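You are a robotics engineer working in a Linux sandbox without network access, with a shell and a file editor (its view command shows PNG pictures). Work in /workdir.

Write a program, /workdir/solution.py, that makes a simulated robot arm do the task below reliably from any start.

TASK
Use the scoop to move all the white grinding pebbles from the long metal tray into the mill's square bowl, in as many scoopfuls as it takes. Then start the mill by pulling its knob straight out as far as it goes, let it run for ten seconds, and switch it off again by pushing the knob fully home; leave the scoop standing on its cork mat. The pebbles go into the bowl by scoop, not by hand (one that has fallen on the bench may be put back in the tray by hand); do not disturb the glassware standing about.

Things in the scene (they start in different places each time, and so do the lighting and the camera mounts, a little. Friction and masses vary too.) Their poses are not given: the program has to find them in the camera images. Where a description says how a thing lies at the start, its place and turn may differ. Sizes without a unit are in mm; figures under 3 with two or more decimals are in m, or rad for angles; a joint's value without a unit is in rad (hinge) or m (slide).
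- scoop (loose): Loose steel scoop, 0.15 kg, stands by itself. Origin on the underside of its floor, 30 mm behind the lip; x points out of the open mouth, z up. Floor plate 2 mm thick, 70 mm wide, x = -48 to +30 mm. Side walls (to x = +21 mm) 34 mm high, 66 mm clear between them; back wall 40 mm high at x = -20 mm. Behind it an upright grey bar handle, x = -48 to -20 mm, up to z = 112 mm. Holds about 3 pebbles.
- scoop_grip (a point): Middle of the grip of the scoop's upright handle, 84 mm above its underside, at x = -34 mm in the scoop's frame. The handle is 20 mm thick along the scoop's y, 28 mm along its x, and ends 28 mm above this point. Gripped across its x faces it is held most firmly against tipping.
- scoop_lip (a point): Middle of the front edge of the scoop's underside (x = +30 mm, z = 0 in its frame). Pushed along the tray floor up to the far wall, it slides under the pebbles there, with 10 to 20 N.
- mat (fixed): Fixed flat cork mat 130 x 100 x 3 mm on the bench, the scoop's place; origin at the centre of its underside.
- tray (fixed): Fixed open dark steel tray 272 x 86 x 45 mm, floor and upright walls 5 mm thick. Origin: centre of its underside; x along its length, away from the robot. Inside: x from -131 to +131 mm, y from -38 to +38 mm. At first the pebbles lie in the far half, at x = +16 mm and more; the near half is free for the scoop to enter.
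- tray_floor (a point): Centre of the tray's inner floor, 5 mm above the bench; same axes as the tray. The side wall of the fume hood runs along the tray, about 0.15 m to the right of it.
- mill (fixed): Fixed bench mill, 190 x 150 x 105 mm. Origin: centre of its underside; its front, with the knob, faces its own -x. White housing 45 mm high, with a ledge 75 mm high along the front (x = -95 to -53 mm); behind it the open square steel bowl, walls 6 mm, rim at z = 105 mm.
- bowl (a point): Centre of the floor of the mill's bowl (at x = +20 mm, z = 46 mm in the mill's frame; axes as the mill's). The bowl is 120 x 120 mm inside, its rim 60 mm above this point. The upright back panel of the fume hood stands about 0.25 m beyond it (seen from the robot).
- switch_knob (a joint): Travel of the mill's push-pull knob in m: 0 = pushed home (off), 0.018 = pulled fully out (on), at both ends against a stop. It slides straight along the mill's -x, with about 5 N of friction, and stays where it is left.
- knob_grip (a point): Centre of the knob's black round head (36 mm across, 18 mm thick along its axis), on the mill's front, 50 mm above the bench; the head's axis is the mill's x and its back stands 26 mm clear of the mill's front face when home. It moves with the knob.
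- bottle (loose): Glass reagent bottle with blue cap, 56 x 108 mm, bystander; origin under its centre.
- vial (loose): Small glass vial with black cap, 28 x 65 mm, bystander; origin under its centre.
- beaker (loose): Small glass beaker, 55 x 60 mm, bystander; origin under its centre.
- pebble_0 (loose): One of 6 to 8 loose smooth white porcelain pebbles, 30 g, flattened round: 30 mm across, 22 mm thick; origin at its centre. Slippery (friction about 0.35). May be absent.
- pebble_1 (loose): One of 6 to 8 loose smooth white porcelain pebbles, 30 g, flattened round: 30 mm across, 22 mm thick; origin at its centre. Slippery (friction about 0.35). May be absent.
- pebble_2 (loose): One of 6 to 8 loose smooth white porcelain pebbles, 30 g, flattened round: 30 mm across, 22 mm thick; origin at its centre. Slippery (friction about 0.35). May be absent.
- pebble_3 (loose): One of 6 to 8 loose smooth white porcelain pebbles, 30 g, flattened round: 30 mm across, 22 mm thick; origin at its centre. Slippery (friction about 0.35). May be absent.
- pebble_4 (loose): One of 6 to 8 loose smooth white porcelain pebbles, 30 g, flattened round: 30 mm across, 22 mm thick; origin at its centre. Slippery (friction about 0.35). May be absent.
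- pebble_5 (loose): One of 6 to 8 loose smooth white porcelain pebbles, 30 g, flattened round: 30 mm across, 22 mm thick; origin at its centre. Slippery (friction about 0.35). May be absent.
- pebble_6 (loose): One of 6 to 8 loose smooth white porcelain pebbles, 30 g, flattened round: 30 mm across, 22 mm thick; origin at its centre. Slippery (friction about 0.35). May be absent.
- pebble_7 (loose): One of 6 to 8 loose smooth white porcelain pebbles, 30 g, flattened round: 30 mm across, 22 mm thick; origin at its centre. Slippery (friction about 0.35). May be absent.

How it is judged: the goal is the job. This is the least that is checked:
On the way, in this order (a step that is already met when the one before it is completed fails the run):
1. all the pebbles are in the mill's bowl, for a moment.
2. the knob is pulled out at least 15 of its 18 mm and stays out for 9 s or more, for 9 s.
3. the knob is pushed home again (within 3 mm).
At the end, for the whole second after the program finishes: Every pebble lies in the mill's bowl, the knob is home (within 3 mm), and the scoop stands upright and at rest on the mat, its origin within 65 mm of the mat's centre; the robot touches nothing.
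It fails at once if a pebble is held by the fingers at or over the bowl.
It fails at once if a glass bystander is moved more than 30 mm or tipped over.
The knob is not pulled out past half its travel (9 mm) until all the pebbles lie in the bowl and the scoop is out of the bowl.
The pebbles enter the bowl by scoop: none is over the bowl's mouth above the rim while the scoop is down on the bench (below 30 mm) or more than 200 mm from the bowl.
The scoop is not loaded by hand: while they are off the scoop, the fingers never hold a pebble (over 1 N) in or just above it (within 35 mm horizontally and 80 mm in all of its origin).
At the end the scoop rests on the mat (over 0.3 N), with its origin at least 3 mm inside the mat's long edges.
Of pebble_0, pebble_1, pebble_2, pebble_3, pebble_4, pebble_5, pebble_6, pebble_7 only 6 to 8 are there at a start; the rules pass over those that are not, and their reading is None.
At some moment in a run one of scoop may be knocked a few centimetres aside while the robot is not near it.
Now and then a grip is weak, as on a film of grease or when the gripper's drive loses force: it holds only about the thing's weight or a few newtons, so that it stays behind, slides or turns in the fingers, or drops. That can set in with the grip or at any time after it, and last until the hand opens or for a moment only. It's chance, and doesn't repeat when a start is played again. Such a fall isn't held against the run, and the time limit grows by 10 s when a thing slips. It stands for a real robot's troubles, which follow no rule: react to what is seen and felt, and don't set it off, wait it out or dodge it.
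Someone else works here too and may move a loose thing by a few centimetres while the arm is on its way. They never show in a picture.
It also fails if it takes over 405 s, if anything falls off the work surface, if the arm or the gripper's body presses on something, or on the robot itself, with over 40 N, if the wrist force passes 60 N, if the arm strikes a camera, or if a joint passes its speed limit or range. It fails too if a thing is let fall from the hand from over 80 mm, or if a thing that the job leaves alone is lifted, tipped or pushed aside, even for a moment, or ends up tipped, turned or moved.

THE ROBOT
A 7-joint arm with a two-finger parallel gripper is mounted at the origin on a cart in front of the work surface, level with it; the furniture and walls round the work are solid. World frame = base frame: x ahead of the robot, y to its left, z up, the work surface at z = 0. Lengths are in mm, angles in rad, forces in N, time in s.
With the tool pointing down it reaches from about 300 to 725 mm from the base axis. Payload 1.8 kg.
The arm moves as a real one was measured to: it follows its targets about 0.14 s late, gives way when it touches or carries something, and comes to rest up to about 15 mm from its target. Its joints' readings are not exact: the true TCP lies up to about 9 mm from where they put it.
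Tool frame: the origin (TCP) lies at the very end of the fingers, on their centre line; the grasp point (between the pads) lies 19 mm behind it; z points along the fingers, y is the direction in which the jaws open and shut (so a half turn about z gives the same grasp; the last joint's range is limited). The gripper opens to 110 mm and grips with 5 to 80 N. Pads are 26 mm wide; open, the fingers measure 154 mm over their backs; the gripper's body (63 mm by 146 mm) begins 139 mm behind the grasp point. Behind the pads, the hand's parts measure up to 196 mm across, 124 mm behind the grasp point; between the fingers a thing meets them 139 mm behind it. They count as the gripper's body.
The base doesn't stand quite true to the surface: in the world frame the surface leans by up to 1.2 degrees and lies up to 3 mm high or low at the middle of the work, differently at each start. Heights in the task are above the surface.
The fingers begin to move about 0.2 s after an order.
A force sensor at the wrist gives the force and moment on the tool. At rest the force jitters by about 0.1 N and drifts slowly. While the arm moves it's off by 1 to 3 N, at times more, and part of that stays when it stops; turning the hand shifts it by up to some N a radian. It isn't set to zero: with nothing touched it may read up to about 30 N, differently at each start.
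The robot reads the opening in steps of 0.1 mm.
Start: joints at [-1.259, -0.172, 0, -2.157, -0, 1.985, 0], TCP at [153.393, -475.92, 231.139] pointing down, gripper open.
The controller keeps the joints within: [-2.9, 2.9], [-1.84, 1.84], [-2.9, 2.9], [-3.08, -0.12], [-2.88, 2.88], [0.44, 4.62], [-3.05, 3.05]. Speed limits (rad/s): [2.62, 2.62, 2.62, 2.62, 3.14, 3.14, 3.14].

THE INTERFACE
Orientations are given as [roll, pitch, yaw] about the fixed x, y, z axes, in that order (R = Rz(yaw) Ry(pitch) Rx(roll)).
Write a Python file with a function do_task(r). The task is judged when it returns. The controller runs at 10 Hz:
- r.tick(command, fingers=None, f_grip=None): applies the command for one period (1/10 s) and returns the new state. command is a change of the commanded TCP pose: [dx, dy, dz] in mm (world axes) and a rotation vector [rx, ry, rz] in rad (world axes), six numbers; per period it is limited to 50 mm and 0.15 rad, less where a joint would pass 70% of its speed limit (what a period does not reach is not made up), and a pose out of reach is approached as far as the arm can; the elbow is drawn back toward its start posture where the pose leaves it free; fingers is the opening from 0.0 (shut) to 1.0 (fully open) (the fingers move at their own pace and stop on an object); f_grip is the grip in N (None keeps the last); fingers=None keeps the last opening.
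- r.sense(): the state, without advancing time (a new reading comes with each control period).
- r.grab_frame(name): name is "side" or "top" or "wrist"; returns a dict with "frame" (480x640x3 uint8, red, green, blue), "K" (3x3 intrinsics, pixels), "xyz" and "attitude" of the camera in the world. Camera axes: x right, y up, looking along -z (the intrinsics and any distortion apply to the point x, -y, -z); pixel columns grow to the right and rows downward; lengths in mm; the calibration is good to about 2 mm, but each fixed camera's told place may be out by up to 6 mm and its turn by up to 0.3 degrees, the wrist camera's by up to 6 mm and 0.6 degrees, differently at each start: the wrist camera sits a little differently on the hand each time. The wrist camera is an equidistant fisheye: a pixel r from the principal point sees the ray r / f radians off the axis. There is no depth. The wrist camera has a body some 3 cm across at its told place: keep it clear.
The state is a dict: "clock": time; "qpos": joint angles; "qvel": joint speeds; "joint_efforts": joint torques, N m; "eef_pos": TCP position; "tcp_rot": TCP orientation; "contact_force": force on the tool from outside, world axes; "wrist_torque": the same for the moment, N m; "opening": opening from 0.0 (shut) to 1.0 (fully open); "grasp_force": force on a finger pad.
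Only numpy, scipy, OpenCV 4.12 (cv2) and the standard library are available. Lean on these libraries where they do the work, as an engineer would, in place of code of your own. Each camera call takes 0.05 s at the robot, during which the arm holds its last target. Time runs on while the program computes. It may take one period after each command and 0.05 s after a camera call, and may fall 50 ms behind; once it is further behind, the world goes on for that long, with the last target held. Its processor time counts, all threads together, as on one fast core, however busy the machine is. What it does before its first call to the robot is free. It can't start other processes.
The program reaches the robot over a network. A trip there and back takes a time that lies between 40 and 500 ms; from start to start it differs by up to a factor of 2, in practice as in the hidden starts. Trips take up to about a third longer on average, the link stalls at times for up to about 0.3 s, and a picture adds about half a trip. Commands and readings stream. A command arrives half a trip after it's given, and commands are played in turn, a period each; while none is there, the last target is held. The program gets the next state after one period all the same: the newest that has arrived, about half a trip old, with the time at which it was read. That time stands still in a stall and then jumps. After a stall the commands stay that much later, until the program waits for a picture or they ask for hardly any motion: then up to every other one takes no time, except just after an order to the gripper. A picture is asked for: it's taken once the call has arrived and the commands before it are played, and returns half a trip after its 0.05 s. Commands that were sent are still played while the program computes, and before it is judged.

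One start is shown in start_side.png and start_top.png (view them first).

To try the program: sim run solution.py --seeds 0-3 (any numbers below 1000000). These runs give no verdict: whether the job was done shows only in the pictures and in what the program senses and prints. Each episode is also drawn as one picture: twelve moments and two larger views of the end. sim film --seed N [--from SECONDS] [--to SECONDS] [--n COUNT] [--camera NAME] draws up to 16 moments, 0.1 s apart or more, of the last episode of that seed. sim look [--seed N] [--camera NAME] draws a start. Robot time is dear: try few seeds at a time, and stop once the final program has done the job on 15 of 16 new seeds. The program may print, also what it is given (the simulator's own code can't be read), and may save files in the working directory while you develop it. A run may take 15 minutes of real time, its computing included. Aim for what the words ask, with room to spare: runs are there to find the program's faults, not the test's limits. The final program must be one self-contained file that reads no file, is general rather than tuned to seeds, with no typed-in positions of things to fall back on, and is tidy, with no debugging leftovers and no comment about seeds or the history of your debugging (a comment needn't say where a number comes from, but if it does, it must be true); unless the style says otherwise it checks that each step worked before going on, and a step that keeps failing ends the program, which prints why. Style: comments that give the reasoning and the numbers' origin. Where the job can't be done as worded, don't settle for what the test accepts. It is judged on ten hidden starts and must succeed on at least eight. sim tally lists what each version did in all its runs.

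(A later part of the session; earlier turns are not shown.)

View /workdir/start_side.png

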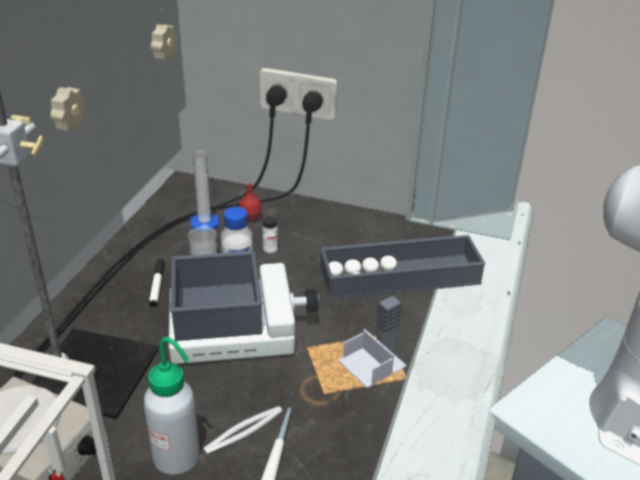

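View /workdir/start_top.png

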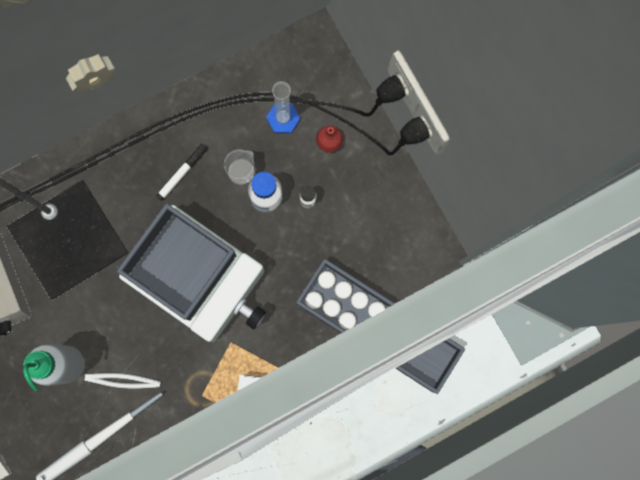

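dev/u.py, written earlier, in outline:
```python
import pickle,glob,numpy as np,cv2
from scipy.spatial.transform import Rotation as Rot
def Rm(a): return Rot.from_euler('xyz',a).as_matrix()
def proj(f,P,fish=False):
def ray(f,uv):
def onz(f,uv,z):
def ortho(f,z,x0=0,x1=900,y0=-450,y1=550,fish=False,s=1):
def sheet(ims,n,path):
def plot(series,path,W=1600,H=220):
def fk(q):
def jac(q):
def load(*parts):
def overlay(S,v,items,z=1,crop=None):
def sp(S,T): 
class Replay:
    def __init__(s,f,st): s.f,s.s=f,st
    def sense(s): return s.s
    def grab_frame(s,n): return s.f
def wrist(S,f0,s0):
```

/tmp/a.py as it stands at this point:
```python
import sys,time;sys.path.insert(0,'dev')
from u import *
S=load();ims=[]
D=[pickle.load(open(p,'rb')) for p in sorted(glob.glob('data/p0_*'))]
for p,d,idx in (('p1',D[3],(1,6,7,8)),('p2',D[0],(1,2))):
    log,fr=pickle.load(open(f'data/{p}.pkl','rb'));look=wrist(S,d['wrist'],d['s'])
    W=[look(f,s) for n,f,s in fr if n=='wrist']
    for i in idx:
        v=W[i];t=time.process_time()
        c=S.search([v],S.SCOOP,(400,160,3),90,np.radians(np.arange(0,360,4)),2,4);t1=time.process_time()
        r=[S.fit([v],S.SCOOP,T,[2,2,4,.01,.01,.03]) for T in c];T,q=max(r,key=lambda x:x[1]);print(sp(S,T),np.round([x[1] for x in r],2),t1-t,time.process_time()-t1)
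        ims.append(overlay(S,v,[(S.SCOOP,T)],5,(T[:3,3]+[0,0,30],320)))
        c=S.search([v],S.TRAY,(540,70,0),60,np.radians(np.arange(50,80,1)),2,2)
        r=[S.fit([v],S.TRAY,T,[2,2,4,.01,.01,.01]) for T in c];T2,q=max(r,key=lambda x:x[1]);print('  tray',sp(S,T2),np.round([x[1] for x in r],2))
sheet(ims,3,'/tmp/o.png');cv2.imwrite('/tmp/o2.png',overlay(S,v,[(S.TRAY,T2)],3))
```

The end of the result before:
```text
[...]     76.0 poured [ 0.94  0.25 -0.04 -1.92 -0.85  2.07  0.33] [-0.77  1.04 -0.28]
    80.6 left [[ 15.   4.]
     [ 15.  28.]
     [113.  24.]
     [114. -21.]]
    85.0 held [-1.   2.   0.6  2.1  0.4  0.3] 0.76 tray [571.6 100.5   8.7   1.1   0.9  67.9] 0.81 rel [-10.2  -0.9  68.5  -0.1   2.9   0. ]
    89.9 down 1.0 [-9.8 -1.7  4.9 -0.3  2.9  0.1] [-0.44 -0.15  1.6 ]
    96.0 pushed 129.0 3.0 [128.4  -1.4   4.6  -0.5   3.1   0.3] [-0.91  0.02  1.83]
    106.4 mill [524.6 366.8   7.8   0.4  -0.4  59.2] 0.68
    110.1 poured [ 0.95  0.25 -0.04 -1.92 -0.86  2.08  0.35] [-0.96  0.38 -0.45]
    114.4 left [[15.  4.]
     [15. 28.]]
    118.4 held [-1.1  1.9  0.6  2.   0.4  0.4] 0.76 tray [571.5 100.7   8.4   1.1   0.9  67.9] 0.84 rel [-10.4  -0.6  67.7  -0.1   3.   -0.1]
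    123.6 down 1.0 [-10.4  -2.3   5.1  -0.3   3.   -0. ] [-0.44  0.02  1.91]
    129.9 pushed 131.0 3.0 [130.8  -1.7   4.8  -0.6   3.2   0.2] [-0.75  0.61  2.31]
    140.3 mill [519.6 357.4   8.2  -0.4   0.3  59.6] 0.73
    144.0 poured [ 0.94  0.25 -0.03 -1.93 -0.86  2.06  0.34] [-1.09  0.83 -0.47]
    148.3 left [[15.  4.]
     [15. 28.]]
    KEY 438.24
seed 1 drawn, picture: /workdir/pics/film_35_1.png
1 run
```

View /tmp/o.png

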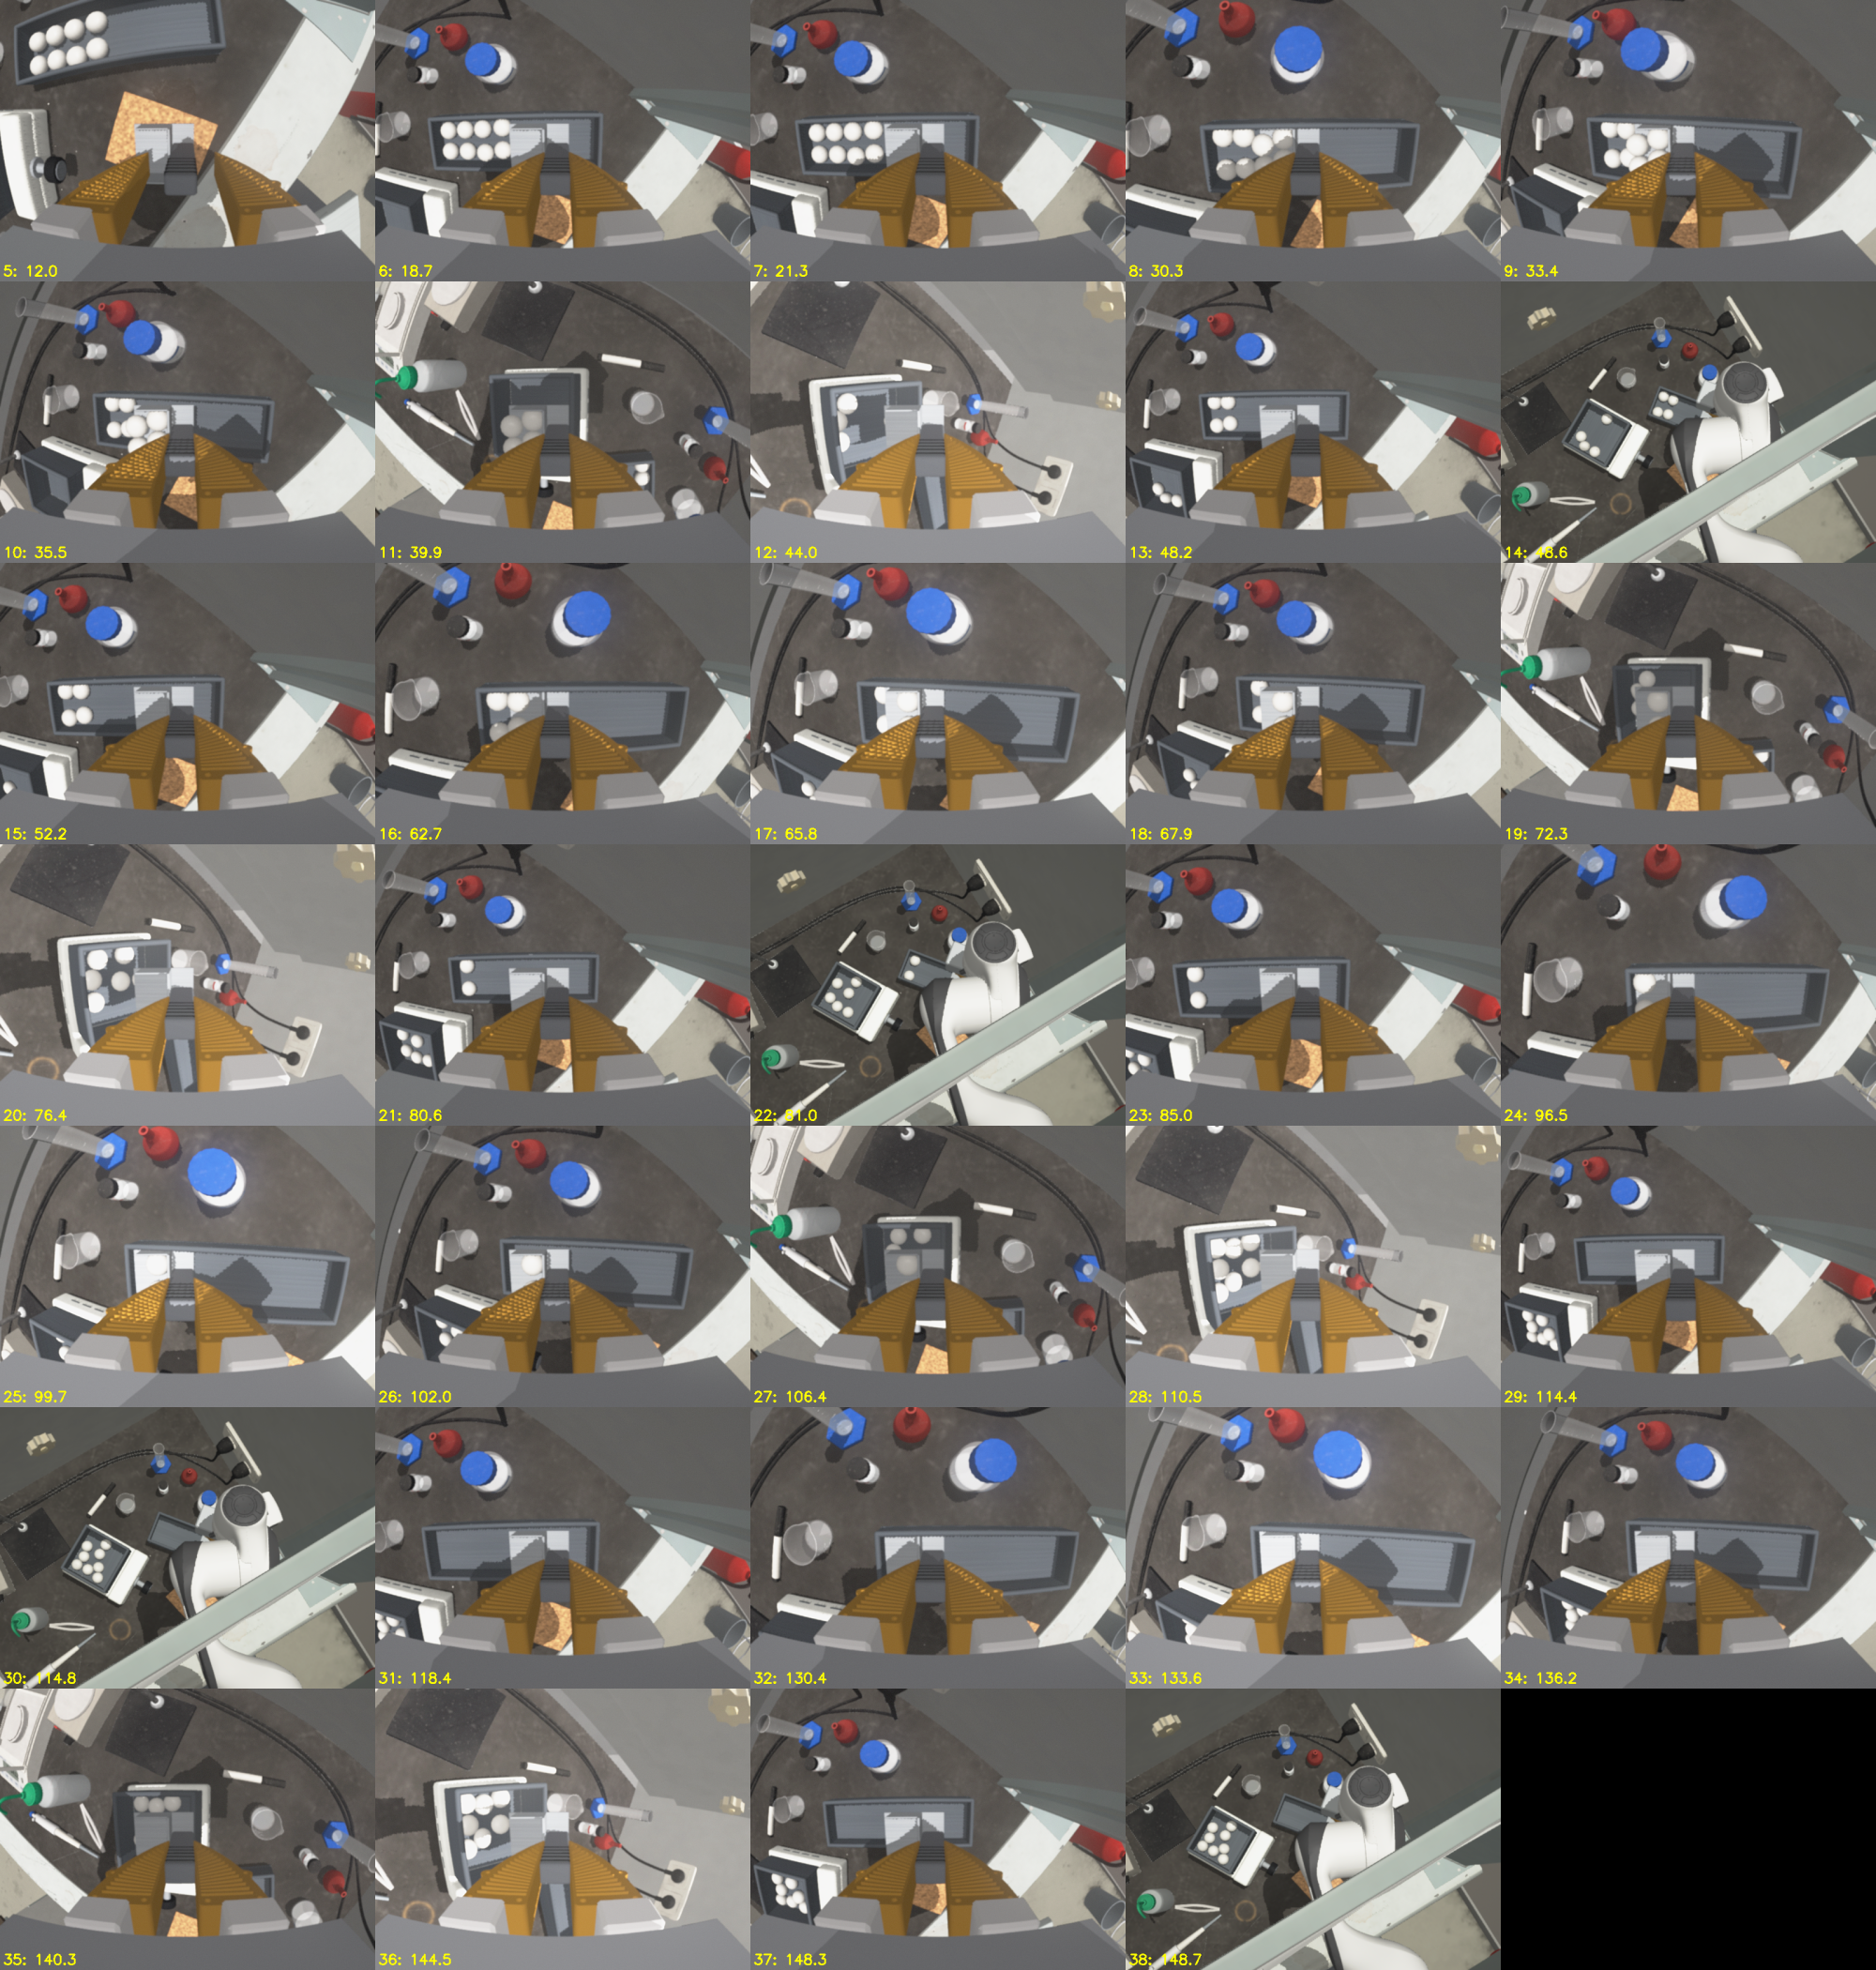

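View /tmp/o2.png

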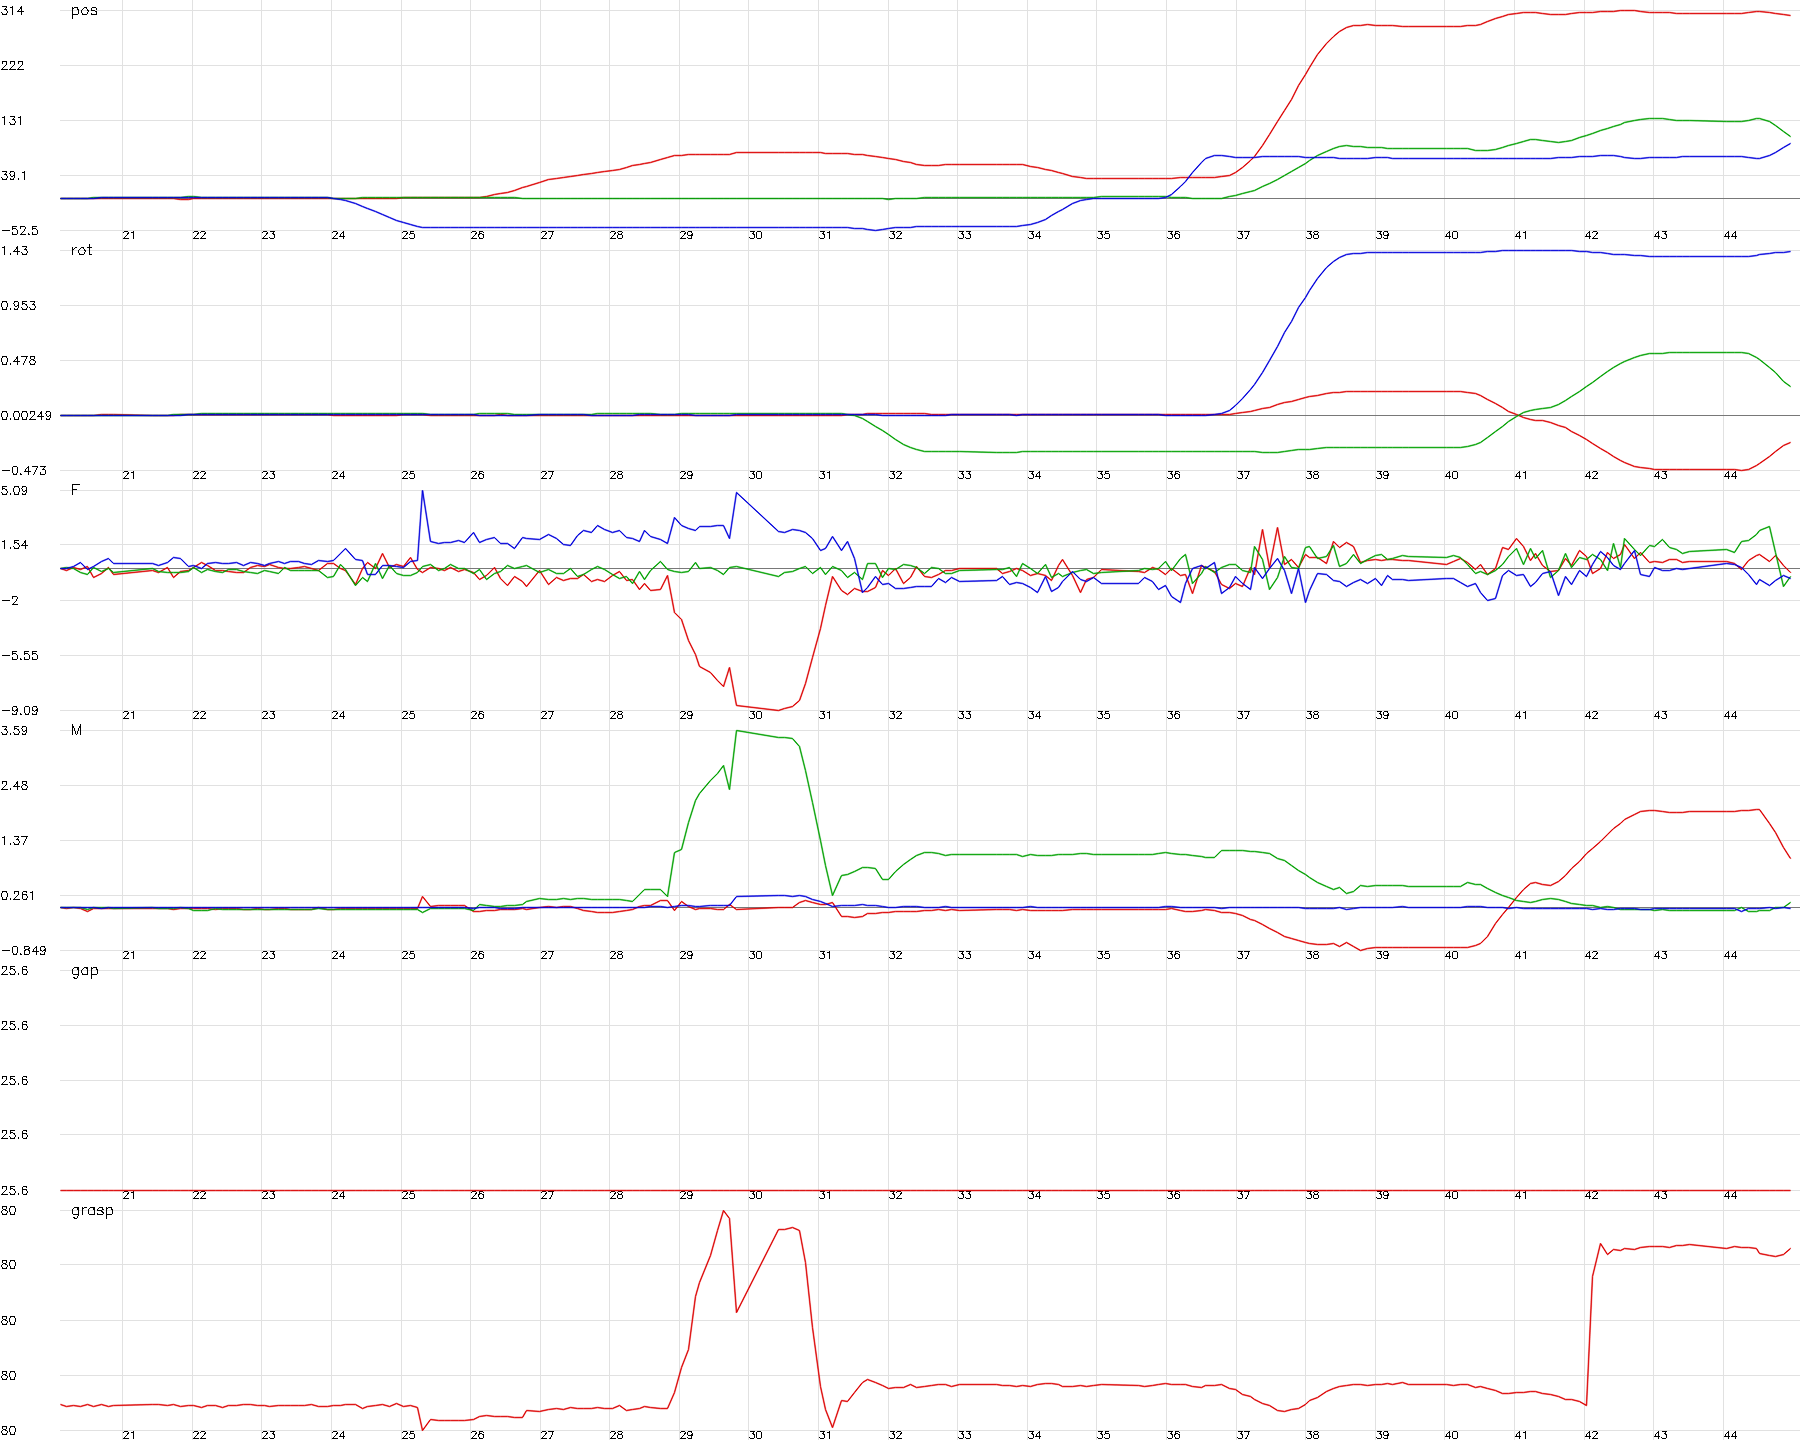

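```bash
cd /workdir; cp data/r_438.24.pkl data/r_first.pkl; cat >> dev/u.py <<'E'
def run(S,key):
    s0,log,fr=pickle.load(open('/workdir/data/r_%s.pkl'%key,'rb'));look=wrist(S,fr[0][1],s0)
    return [look(f,s) if n=='wrist' else S.View(f) for n,f,s,k in fr],[s['clock'] for n,f,s,k in fr]
def tw(S,x,y,z,a,b,c): return S.twist(np.r_[x,y,z,np.radians([a,b,c])])
E
cat > /tmp/a.py <<'E'
import sys,time;sys.path.insert(0,'dev')
from u import *
S=load();V,t=run(S,'first');ims=[]
held=tw(S,-1.1,1.9,.6,2,.4,.4)@S.inv(S.GRIP)
for i in (6,13,10): v=V[i];T=v.tcp@held;ims.append(overlay(S,v,[(S.SCOOP,T)],4,(T[:3,3]+[0,0,30],320)))
M=tw(S,519.6,357.4,8.5,0,.5,59.6)
for i in (11,3,5): v=V[i];ims.append(overlay(S,v,[(S.MILL,M)],3,(S.apply(M,[20 if i==11 else -70,0,60]),320)))
sheet(ims,3,'/tmp/o.png')
E
python3 /tmp/a.py
```

View /tmp/o.png

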